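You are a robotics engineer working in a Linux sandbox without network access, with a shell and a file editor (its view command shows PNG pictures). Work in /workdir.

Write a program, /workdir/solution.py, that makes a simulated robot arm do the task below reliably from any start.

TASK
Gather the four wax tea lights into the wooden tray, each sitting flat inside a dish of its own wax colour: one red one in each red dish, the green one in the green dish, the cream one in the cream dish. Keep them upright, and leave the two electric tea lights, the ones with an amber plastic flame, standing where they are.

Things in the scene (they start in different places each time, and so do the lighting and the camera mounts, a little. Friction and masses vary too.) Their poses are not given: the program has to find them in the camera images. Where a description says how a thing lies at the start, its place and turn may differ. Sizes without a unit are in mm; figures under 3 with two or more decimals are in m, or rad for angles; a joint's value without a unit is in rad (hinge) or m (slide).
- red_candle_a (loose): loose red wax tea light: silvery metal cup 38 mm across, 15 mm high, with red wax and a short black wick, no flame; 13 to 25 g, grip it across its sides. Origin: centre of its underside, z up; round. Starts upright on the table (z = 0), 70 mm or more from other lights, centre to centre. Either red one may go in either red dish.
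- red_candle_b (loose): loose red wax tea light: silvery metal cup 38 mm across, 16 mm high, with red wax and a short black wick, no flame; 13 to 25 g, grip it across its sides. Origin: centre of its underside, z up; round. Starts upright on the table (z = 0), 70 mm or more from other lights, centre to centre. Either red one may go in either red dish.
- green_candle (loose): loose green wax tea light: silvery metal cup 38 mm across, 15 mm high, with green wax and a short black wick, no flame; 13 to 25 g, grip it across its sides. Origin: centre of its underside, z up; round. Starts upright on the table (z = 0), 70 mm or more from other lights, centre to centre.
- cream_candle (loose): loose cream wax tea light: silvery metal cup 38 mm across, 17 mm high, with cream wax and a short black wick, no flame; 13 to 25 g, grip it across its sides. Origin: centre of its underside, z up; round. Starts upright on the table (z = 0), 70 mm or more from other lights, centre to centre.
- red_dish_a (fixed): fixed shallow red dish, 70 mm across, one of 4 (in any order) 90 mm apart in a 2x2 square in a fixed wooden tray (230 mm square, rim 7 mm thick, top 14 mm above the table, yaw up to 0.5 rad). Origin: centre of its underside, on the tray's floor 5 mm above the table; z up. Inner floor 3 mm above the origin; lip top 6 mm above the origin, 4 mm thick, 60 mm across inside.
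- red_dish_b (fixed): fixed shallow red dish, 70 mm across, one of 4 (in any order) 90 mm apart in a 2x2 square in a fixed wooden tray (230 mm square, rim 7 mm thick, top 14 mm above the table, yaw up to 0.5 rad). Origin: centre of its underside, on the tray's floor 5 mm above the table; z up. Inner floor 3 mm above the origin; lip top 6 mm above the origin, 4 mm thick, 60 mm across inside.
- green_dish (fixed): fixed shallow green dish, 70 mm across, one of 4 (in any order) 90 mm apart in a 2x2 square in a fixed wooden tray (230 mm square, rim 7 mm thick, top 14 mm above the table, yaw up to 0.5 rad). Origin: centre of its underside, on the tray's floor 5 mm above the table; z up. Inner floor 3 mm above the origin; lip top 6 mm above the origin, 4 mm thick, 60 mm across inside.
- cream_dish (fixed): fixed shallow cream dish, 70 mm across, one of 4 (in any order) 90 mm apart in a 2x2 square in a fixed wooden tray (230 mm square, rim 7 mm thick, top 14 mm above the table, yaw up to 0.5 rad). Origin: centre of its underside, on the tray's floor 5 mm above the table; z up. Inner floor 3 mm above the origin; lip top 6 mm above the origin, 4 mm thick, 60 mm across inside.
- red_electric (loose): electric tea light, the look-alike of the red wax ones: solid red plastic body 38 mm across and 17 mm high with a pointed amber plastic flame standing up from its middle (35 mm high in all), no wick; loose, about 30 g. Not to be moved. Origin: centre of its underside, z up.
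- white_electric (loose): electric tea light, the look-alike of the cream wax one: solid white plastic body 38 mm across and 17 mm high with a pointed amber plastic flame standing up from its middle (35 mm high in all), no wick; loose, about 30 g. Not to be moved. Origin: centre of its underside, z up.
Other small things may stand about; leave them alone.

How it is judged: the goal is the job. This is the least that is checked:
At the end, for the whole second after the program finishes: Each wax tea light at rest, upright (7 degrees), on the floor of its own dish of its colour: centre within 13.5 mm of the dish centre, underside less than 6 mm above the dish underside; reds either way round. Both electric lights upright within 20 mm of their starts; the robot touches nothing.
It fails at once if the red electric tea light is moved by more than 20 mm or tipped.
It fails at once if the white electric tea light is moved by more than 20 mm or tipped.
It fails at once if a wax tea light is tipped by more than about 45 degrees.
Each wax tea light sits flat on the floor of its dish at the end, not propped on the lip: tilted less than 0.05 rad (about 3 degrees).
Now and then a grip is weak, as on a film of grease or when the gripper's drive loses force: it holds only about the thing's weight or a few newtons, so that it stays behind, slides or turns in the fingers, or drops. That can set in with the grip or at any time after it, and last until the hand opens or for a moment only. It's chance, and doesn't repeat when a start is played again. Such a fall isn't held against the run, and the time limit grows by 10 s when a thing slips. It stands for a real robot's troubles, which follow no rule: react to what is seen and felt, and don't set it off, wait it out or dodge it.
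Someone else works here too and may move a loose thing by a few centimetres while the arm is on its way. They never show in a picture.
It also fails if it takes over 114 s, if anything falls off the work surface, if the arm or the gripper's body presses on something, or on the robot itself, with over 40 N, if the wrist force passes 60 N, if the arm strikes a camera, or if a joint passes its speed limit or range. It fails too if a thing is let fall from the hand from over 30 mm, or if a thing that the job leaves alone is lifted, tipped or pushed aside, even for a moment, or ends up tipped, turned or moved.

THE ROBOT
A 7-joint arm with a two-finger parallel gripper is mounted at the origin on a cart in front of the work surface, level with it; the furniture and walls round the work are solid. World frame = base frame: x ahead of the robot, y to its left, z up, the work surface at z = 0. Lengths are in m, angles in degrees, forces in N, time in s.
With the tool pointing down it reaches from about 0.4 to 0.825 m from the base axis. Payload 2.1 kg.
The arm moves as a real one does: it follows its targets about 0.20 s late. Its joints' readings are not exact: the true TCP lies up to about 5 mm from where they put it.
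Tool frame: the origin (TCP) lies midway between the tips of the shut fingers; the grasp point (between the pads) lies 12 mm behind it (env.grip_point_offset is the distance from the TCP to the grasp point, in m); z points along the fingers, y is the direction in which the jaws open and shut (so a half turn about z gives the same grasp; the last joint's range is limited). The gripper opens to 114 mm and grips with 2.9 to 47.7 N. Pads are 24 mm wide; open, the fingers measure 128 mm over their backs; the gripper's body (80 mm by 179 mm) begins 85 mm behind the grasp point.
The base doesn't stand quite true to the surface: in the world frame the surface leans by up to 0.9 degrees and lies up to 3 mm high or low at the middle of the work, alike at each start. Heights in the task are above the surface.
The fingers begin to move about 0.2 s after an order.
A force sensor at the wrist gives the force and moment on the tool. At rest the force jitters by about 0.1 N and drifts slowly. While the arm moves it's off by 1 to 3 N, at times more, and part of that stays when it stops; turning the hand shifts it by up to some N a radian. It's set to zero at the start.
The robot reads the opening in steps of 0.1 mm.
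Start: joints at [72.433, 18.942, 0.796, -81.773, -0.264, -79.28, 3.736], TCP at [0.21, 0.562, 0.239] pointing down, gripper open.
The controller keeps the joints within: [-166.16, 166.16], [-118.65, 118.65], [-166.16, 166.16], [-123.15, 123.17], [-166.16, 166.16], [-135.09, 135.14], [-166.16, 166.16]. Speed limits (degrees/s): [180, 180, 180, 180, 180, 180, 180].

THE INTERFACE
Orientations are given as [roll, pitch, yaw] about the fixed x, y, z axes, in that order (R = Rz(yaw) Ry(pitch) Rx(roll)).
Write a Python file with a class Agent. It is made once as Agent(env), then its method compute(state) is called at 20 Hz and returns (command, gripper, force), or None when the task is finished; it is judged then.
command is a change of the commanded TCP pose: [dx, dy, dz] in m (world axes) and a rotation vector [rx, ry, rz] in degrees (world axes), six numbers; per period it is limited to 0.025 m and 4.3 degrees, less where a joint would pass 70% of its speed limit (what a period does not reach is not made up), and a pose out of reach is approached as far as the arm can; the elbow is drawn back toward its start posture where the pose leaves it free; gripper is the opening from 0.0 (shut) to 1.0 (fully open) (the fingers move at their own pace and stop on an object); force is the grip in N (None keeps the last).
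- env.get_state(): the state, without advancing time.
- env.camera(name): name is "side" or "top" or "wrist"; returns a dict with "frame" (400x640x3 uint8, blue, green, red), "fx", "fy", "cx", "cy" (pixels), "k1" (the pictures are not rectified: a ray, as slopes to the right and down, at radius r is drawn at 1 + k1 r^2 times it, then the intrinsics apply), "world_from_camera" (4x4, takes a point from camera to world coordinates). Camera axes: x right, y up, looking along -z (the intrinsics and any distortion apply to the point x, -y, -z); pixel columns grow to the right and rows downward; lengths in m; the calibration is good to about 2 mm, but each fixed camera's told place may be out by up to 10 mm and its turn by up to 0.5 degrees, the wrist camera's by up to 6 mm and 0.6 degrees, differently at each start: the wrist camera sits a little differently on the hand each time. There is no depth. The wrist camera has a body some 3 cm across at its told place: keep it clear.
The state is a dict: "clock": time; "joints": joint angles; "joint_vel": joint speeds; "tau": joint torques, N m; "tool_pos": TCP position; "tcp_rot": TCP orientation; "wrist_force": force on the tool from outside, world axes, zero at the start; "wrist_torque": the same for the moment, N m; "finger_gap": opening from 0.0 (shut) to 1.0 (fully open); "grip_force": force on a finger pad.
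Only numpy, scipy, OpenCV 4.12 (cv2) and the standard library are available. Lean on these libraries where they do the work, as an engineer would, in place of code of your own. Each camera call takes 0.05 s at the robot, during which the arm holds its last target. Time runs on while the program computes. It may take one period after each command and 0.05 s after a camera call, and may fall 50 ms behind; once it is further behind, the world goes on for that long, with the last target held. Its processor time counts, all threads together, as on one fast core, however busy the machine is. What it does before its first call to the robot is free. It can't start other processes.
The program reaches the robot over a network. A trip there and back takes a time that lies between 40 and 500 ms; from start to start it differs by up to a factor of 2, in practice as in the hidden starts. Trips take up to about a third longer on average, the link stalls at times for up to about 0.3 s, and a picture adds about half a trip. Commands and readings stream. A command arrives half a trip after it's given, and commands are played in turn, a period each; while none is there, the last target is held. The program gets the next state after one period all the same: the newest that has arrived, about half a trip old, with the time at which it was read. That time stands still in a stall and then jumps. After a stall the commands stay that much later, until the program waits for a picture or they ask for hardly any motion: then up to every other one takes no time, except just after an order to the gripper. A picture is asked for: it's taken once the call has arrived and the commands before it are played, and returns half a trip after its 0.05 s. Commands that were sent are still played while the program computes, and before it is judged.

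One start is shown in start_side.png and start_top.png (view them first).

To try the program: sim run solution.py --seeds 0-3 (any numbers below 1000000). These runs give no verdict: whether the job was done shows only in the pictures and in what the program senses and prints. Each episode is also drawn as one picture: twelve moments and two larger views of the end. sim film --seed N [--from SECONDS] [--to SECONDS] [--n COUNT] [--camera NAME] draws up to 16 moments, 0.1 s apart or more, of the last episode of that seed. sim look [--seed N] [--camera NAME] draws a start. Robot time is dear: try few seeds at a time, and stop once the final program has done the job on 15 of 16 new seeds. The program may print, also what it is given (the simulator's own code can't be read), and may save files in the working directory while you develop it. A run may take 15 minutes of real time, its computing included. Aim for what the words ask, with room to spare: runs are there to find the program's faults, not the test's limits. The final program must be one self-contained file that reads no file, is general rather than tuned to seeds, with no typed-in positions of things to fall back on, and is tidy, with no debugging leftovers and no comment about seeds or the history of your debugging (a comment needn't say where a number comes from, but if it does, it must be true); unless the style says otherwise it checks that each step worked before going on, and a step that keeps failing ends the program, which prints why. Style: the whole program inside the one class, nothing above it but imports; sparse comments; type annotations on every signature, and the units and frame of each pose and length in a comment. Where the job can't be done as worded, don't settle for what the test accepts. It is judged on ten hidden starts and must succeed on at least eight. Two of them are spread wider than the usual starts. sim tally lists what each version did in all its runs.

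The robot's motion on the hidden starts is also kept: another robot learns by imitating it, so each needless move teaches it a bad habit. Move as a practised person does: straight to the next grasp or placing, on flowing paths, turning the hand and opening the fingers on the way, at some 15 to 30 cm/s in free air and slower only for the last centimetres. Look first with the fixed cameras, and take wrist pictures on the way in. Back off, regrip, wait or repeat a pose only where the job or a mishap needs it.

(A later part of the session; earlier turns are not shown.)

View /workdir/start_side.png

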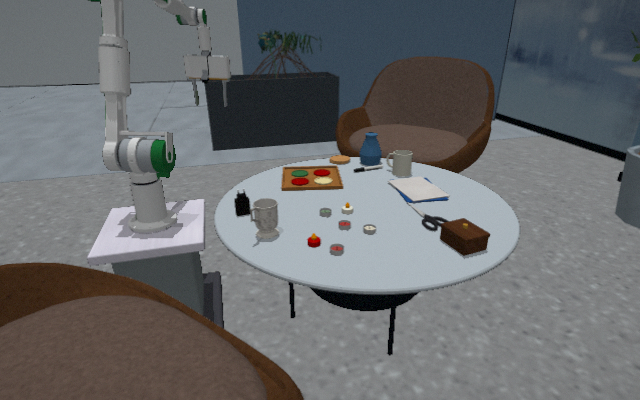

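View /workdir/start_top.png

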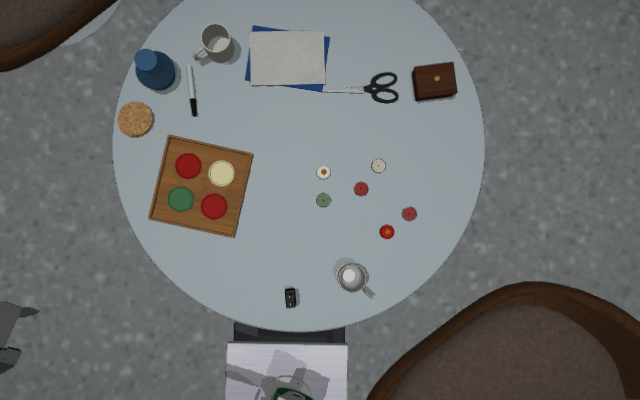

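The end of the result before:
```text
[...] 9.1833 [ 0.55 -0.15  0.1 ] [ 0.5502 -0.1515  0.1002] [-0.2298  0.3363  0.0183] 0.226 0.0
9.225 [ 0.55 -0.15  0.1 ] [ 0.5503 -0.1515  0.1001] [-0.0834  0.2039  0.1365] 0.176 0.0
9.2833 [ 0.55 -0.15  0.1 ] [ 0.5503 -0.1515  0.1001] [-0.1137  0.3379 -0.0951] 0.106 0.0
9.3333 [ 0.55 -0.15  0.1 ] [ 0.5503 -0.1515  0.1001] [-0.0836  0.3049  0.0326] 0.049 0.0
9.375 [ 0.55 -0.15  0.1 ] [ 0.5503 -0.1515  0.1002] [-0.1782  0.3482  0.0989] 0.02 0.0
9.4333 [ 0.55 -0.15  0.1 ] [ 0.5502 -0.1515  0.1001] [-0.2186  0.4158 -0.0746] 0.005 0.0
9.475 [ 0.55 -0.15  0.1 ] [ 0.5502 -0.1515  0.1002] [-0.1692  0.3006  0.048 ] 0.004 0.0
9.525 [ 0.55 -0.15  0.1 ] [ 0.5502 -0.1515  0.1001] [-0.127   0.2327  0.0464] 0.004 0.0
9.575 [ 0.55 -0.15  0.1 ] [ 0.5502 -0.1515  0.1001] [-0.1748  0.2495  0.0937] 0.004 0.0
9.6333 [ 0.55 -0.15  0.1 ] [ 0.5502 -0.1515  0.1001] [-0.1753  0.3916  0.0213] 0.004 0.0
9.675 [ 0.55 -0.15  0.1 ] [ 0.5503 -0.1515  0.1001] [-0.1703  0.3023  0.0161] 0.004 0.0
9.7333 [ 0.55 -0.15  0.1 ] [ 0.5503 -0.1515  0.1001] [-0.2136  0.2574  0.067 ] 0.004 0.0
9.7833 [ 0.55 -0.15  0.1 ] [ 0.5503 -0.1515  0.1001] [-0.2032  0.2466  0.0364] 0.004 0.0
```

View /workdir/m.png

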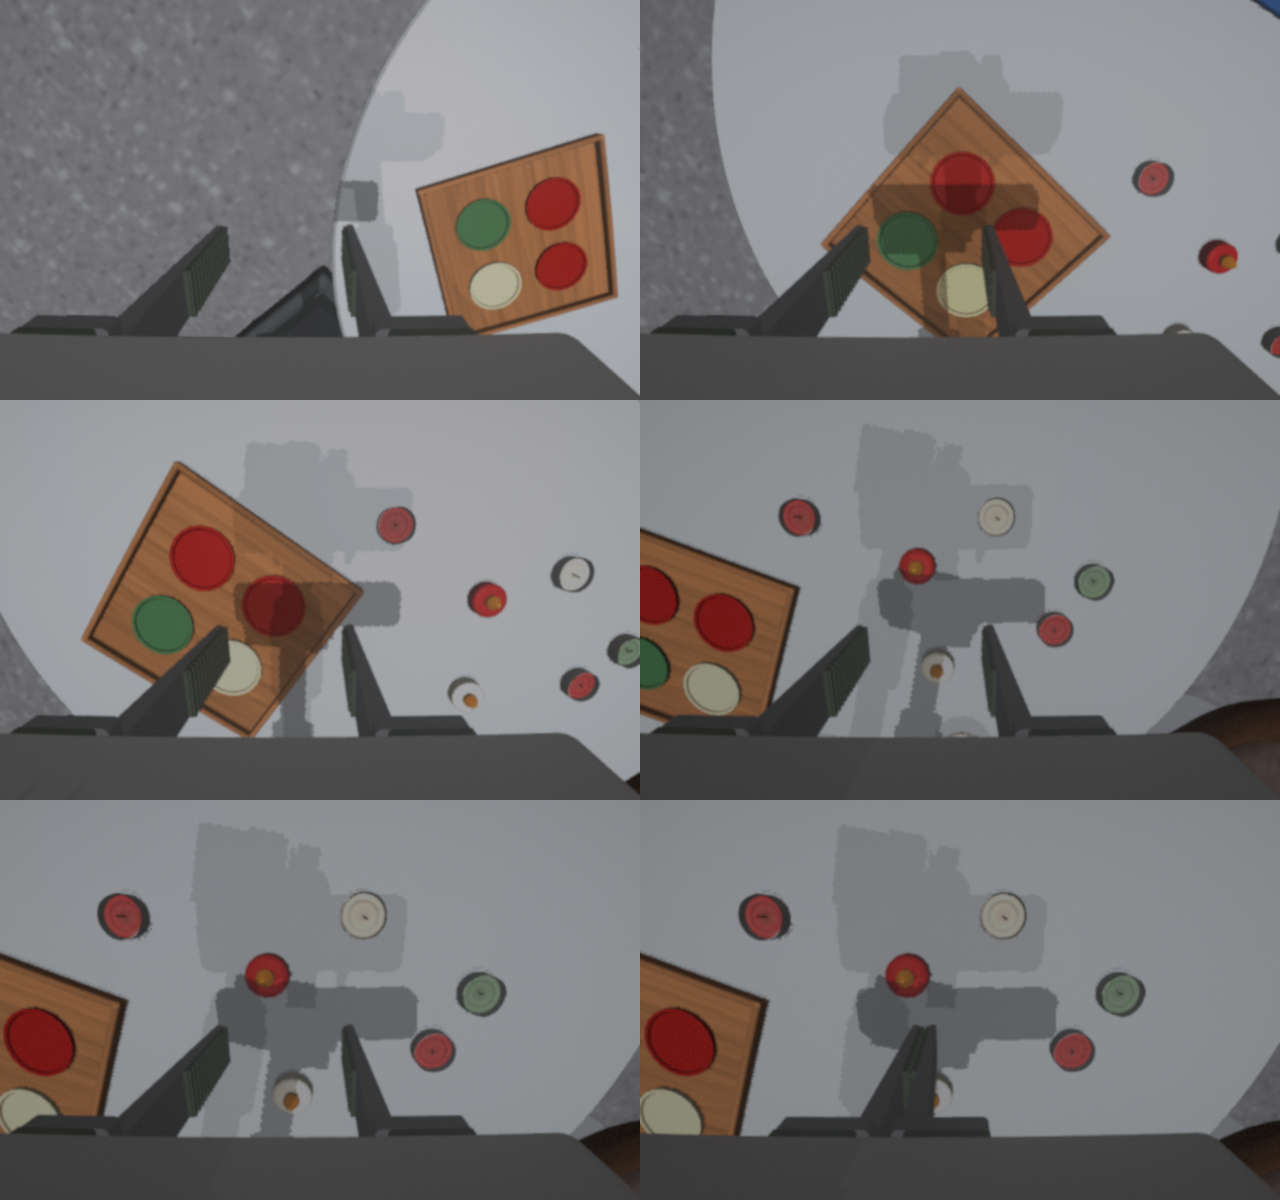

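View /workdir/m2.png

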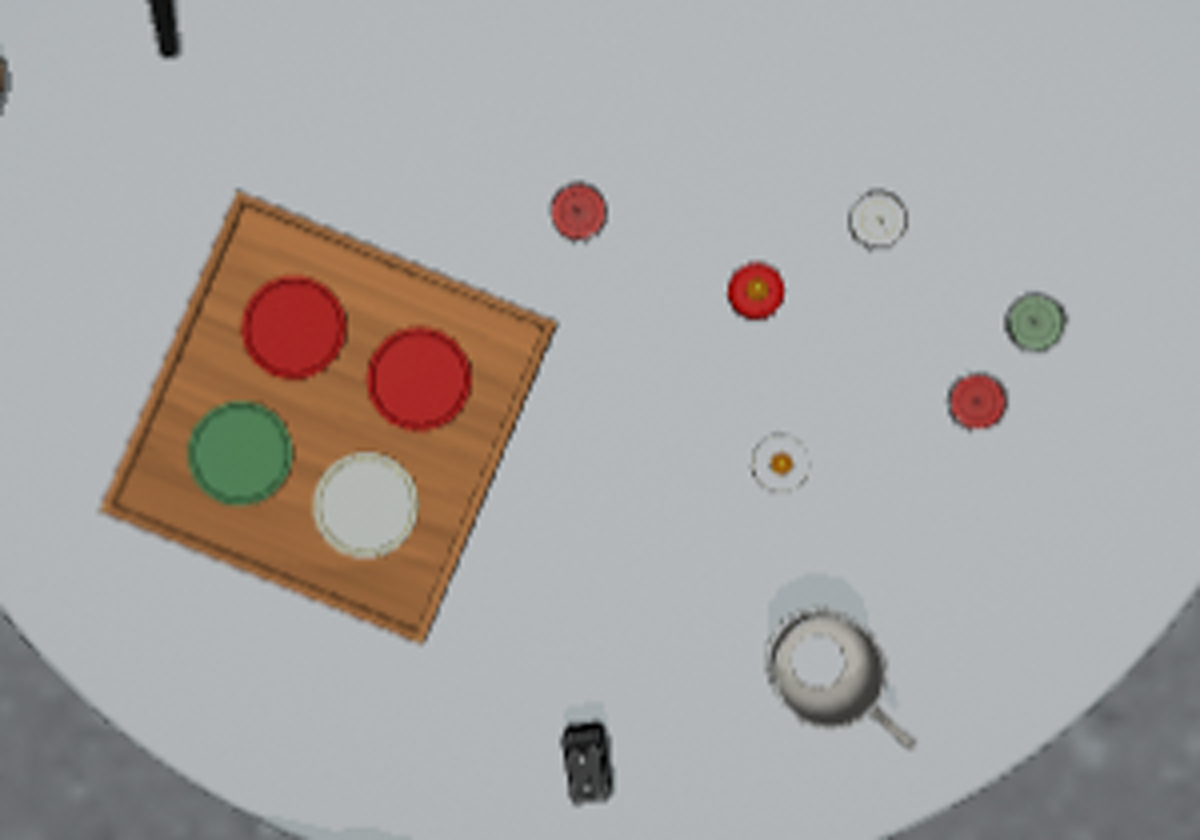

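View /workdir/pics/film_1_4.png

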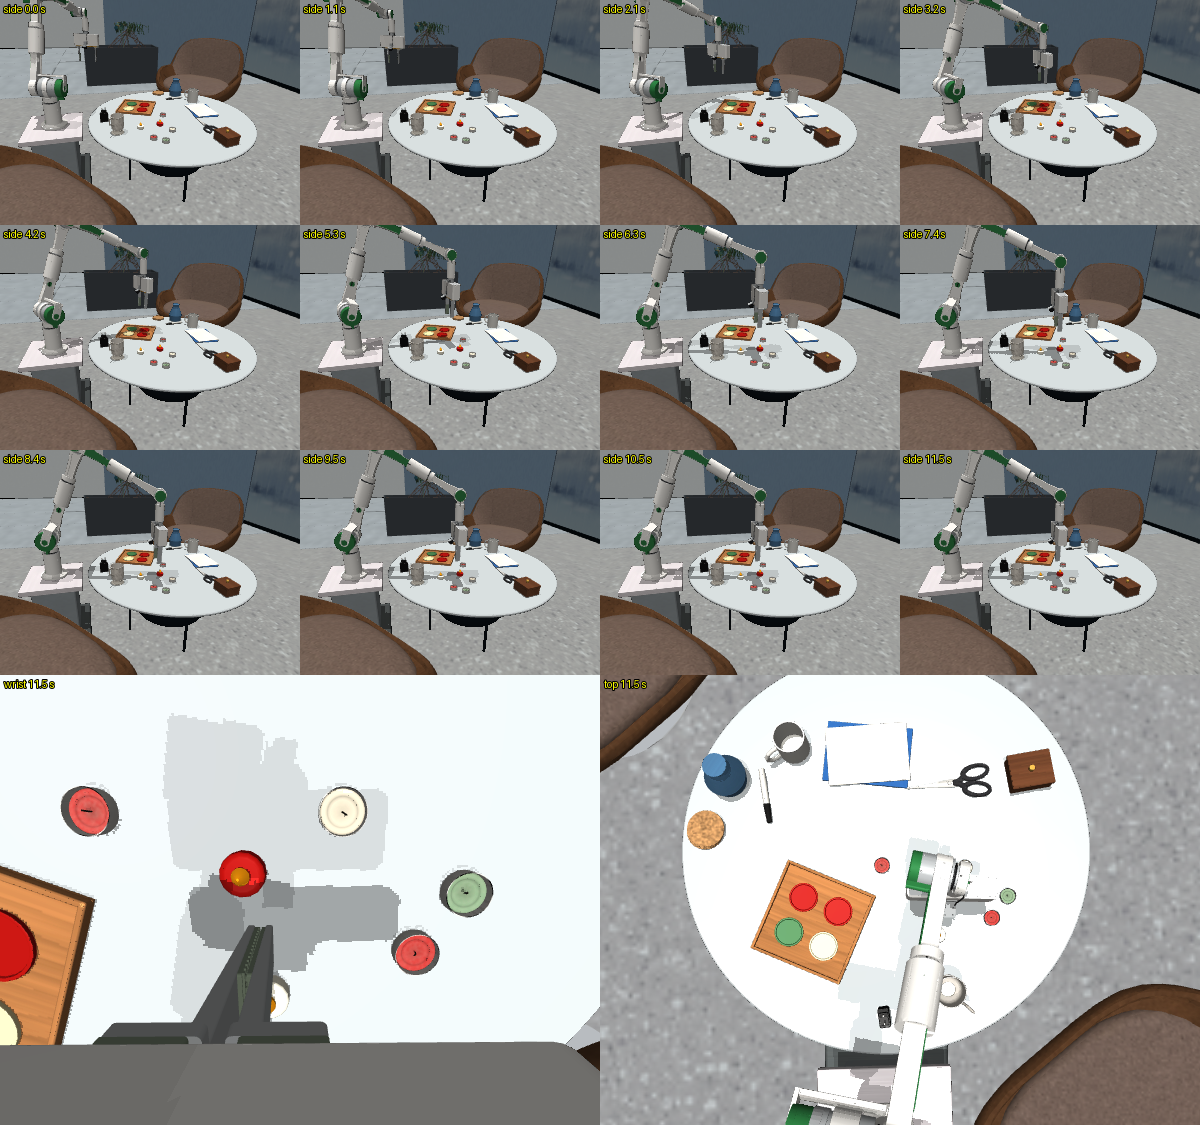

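```bash
cd /workdir; python3 -c "
import cv2,numpy as np,pickle,glob
P,L=pickle.load(open(glob.glob('d/probe*')[0],'rb'))
w=[p for p in P if p[0]=='wrist']
def z(i,x,y,r=40): return cv2.resize(cv2.convertScaleAbs(w[i][1]['frame'][y-r:y+r,x-r:x+r],alpha=1.5),(400,400),interpolation=cv2.INTER_CUBIC)
a=[z(0,190,250),z(0,390,250),z(10,285,250),z(9,123,117),z(9,363,116),z(9,480,194),z(9,267,175),z(9,293,293),z(6,72,285)]
cv2.imwrite('m.png',np.vstack([np.hstack(a[i:i+3]) for i in range(0,9,3)]))
"
mkdir -p looks; time for s in $(seq 0 79); do f=$(sim look --seed $s --camera top | awk '{print $2}'); mv $f looks/top_$s.png; done; sim tally
```

View /workdir/m.png

```text
version 1, probe.py: 1 runs, on seeds 4; peak wrist force 2 N, highest fall 0 mm, largest shift of a thing to be left alone 0 mm
The program as it stands hasn't run.

real	3m22.302s
user	0m2.461s
sys	0m0.829s
```

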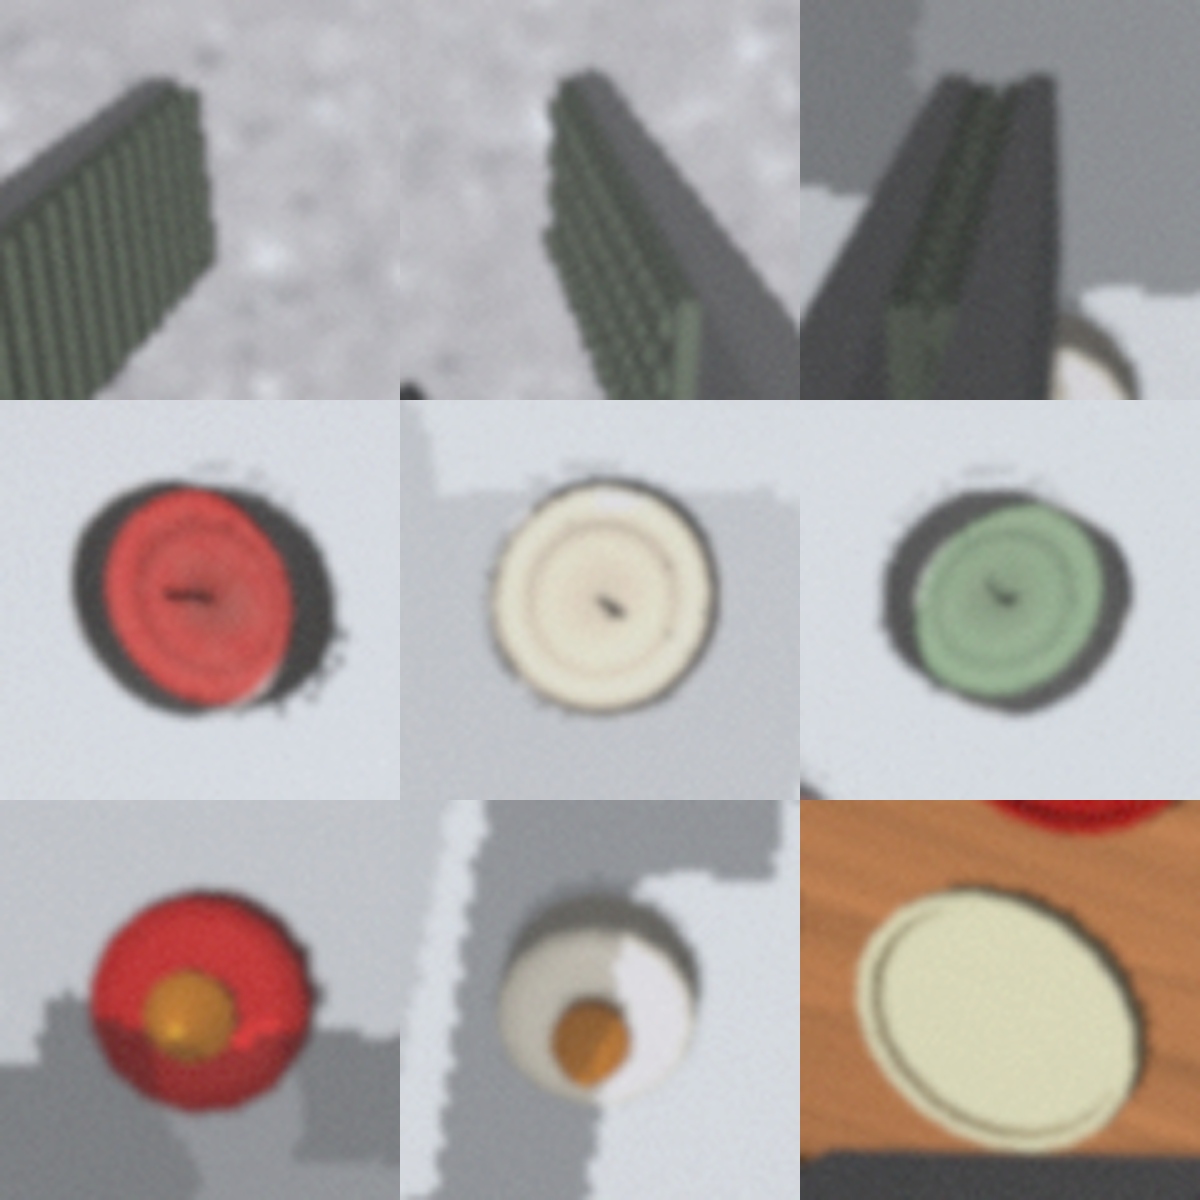

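```bash
cd /workdir; python3 -c "
import cv2,numpy as np
im=[cv2.imread(f'looks/top_{i}.png')[10:340,105:505] for i in range(80)]
for i,m in enumerate(im): cv2.putText(m,str(i),(3,15),0,.5,(0,255,255))
for k in range(3):
  a=im[8+k*24:8+k*24+24]
  cv2.imwrite(f'm{k}.png',np.vstack([np.hstack(a[i:i+4]) for i in range(0,24,4)]))
"
```

View /workdir/m0.png

View /workdir/m1.png

View /workdir/m2.png

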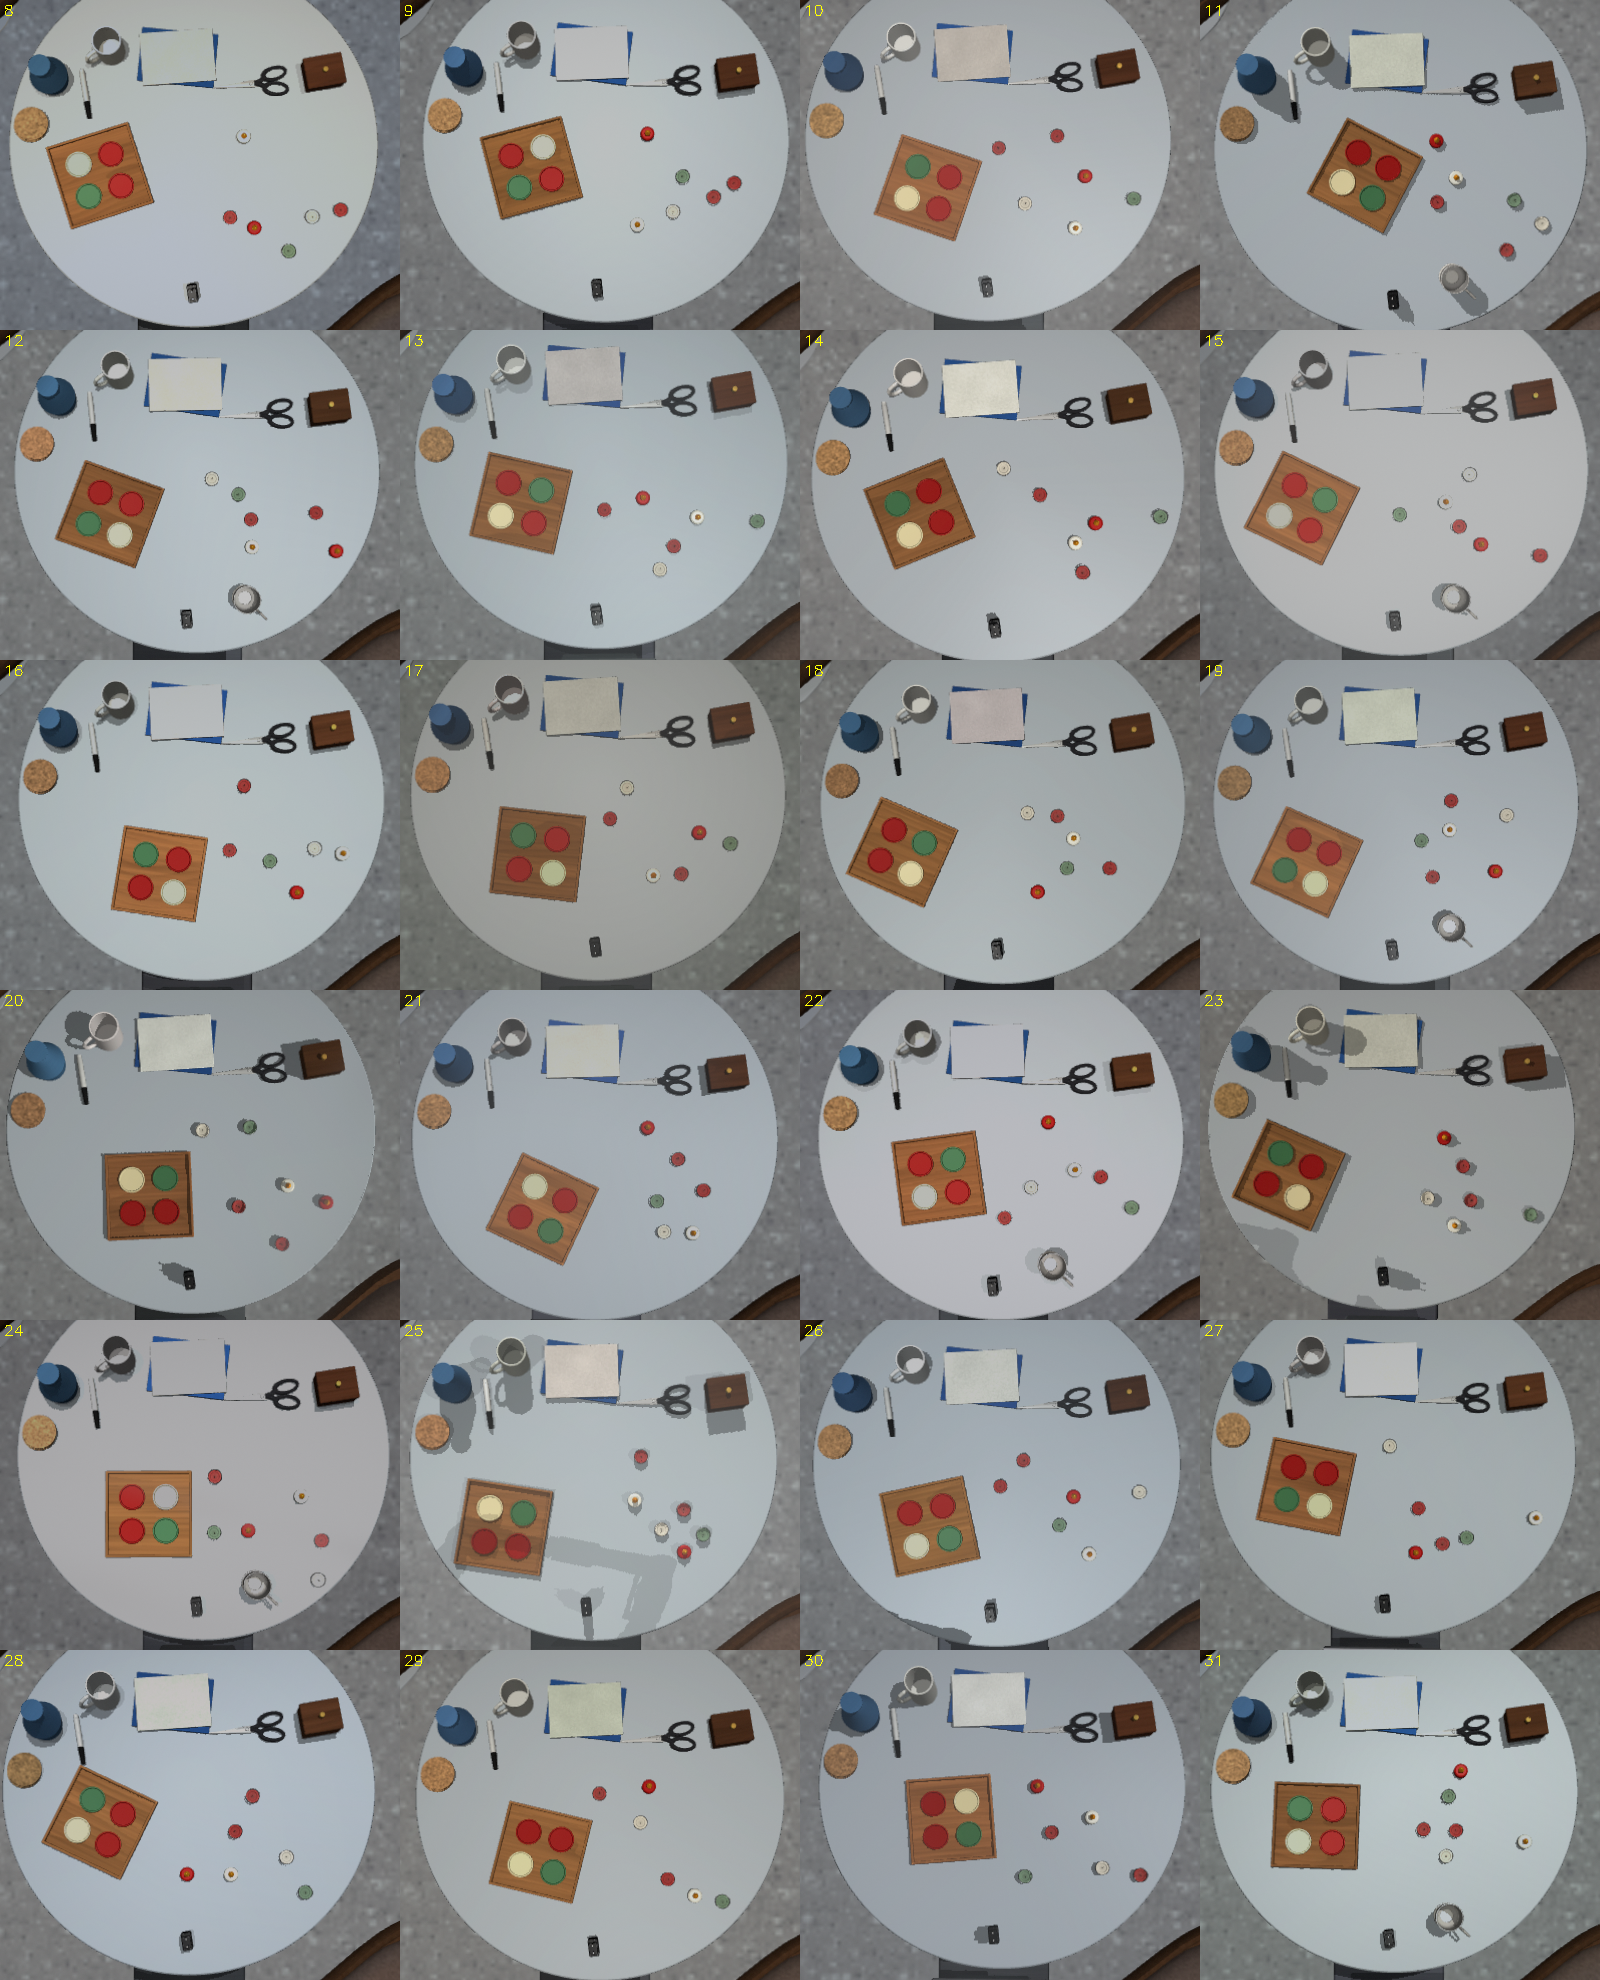

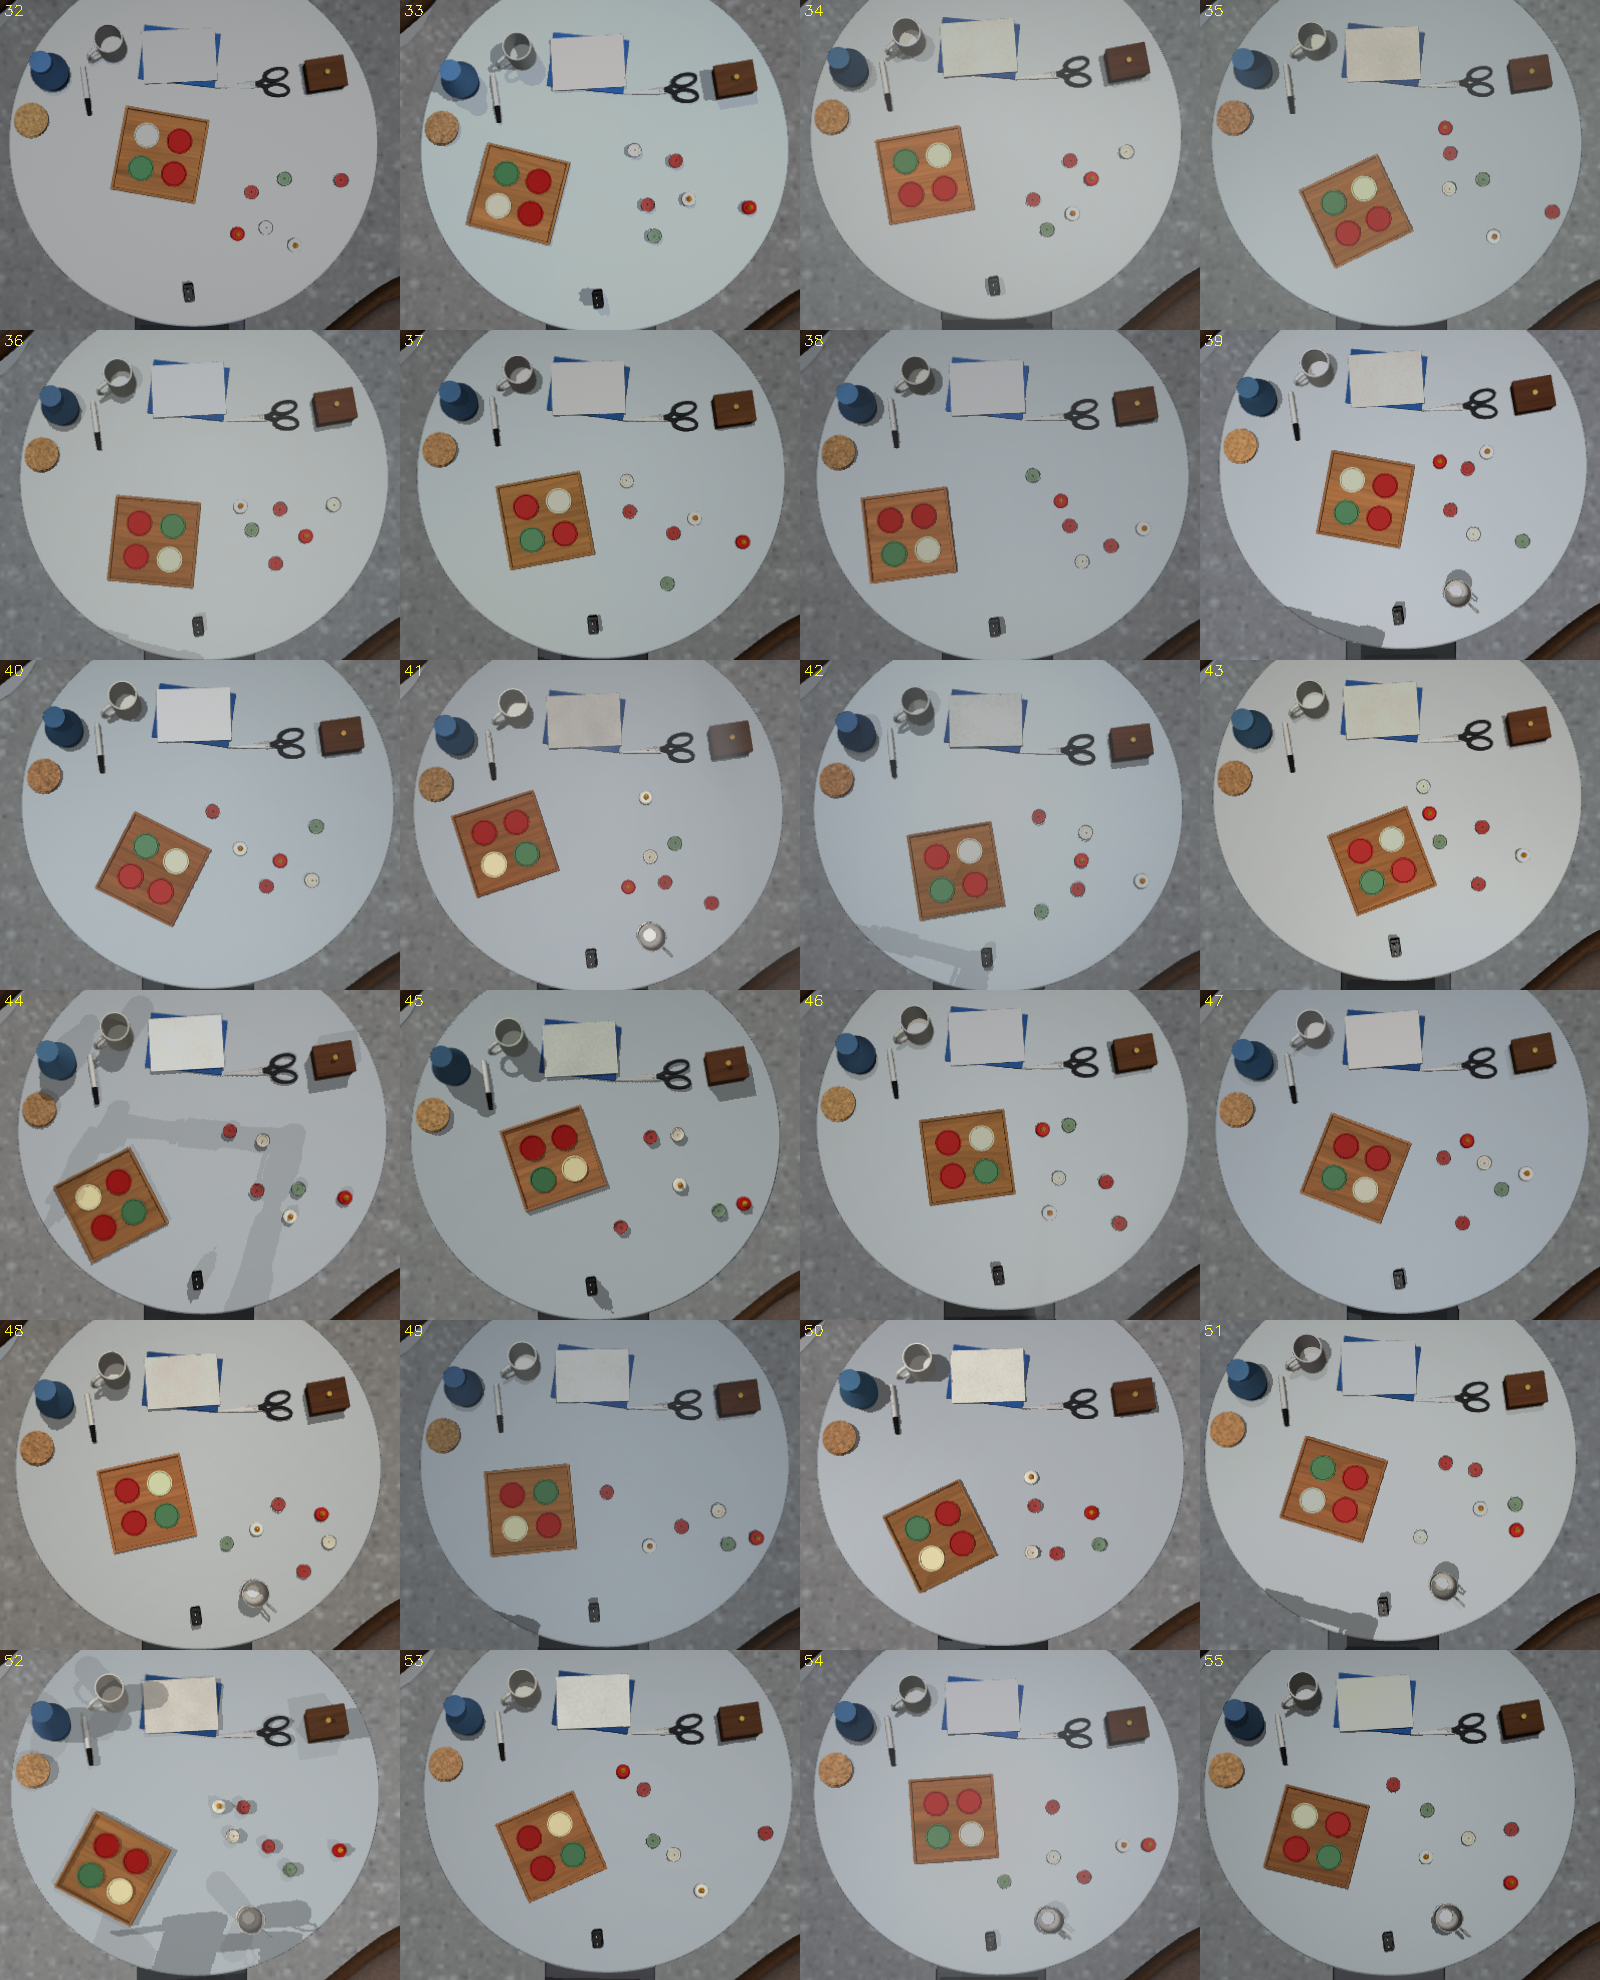

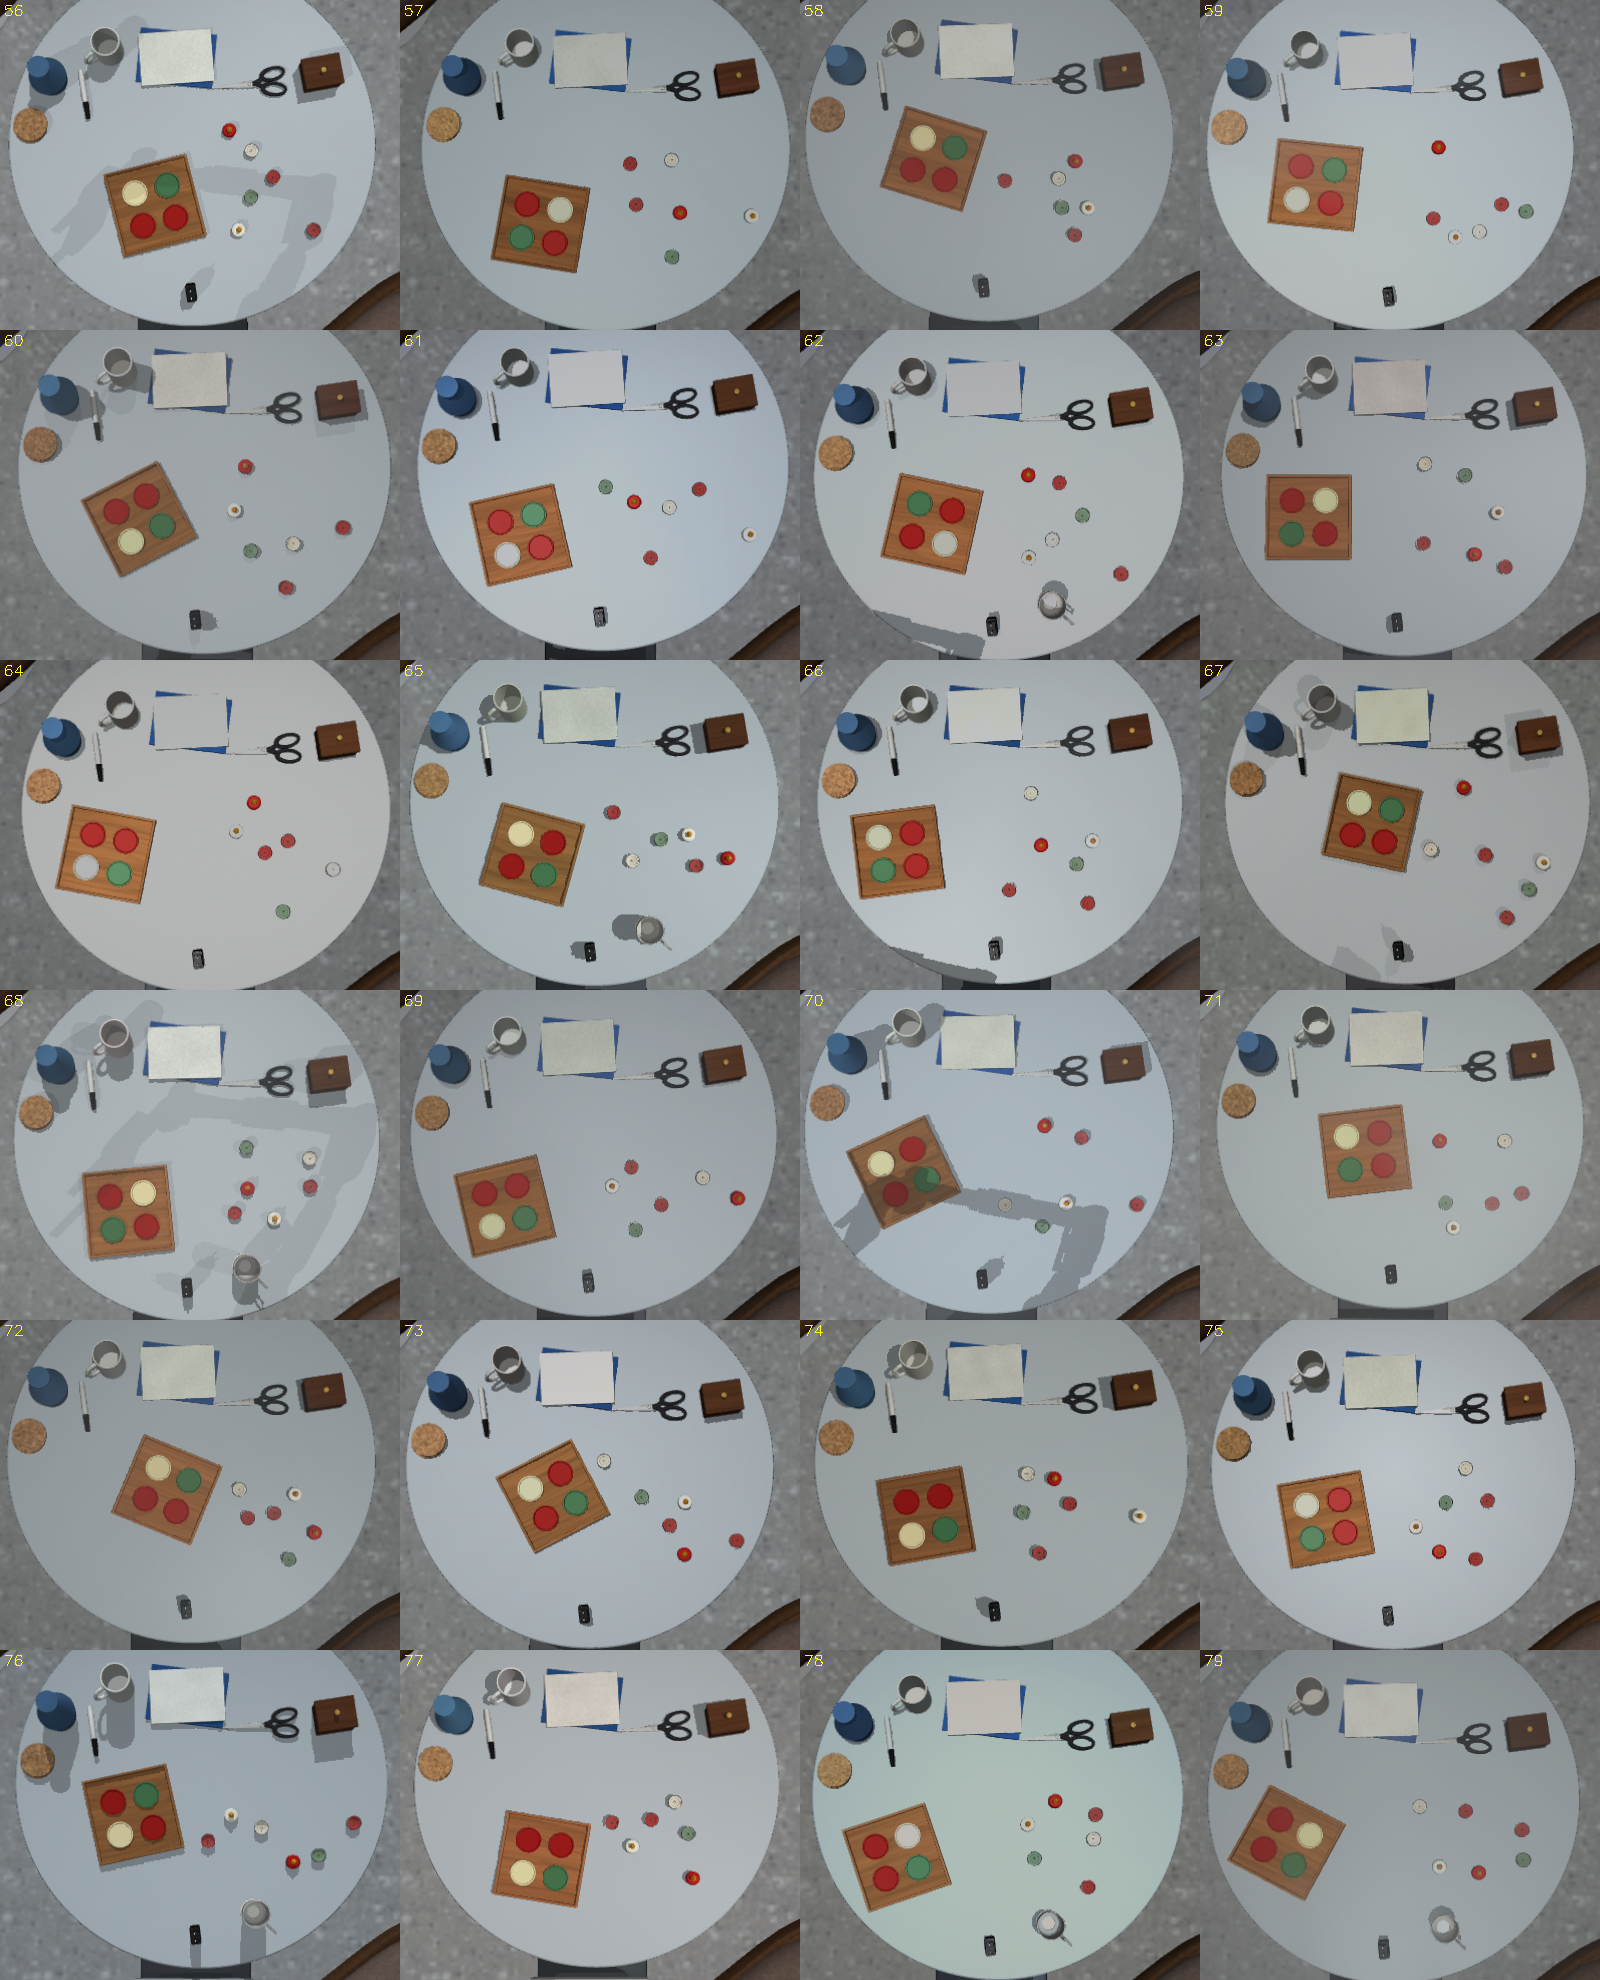

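```bash
cd /workdir; cat > u.py <<'E'
import cv2,numpy as np,pickle,glob
from scipy.spatial.transform import Rotation as R
np.set_printoptions(precision=4,suppress=True,linewidth=200)
def proj(c,p):
    T=c['world_from_camera'];q=(p-T[:3,3])@T[:3,:3];u=q[...,0]/-q[...,2];v=q[...,1]/q[...,2];k=1+c['k1']*(u*u+v*v)
    return np.stack([c['cx']+c['fx']*u*k,c['cy']+c['fy']*v*k],-1)
def ray(c,px):
    d=np.array([(px[0]-c['cx'])/c['fx'],(px[1]-c['cy'])/c['fy']]);u=d.copy()
    for i in range(9):u=d/(1+c['k1']*u@u)
    return c['world_from_camera'][:3,:3]@np.array([u[0],-u[1],-1])
def back(c,px,z):
    r=ray(c,px);o=c['world_from_camera'][:3,3];return o+r*(z-o[2])/r[2]
def ortho(c,p,h,s):
    g=np.arange(-h,h,s);X,Y=np.meshgrid(p[0]-g,p[1]-g,indexing='ij');m=proj(c,np.stack([X,Y,X*0+p[2]],-1)).astype('f4')
    return cv2.remap(c['frame'],m,None,cv2.INTER_CUBIC)
E
python3 -c "
from u import *
P,L=pickle.load(open(glob.glob('d/probe*')[0],'rb'))
w=[p for p in P if p[0]=='wrist']
rows=[]
for px in [(123,117),(363,116),(480,194),(433,250)]:
  p=back(w[9][1],px,.015);print(p)
  r=[]
  for i in (4,5,6,7,9):
    o=cv2.convertScaleAbs(ortho(w[i][1],p,.035,.00025),alpha=1.4);cv2.circle(o,(140,140),76,(255,0,0));r.append(o)
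  rows.append(np.hstack(r))
cv2.imwrite('m.png',np.vstack(rows))
c=dict(w[0][1]);b=w[0][3];T=np.eye(4);T[:3,:3]=R.from_euler('xyz',b['tcp_rot'],degrees=True).as_matrix();T[:3,3]=b['tool_pos']
c['world_from_camera']=np.linalg.inv(T)@c['world_from_camera']
for px in [(150+199/5,210+92/5),(150+215/5,210+262/5),(150+160/5,210+78/5),(350+155/5,210+88/5),(350+143/5,210+240/5),(350+192/5,210+70/5)]: print(px,back(c,px,0))
cv2.imwrite('m2.png',np.vstack([cv2.convertScaleAbs(ortho(dict(c,frame=w[i][1]['frame']),[0,0,0],.08,.0002)[250:550],alpha=1.4) for i in (0,9,10)]))
s=P[1][1]; print(back(P[0][1],(356,286),.1))
"
```

View /workdir/m.png

View /workdir/m2.png

```text
[ 0.6314 -0.0182  0.015 ]
[ 0.623  -0.2093  0.015 ]
[ 0.5557 -0.3074  0.015 ]
[ 0.5064 -0.2699  0.015 ]
(189.8, 228.4) [ 0.0121 -0.0554  0.    ]
(193.0, 262.4) [-0.0098 -0.0558  0.    ]
(182.0, 225.6) [ 0.0138 -0.0598  0.    ]
(381.0, 227.6) [0.0128 0.0571 0.    ]
(378.6, 258.0) [-0.0066  0.0566  0.    ]
(388.4, 224.0) [0.015  0.0613 0.    ]
[ 0.3279 -0.1485  0.1   ]
```

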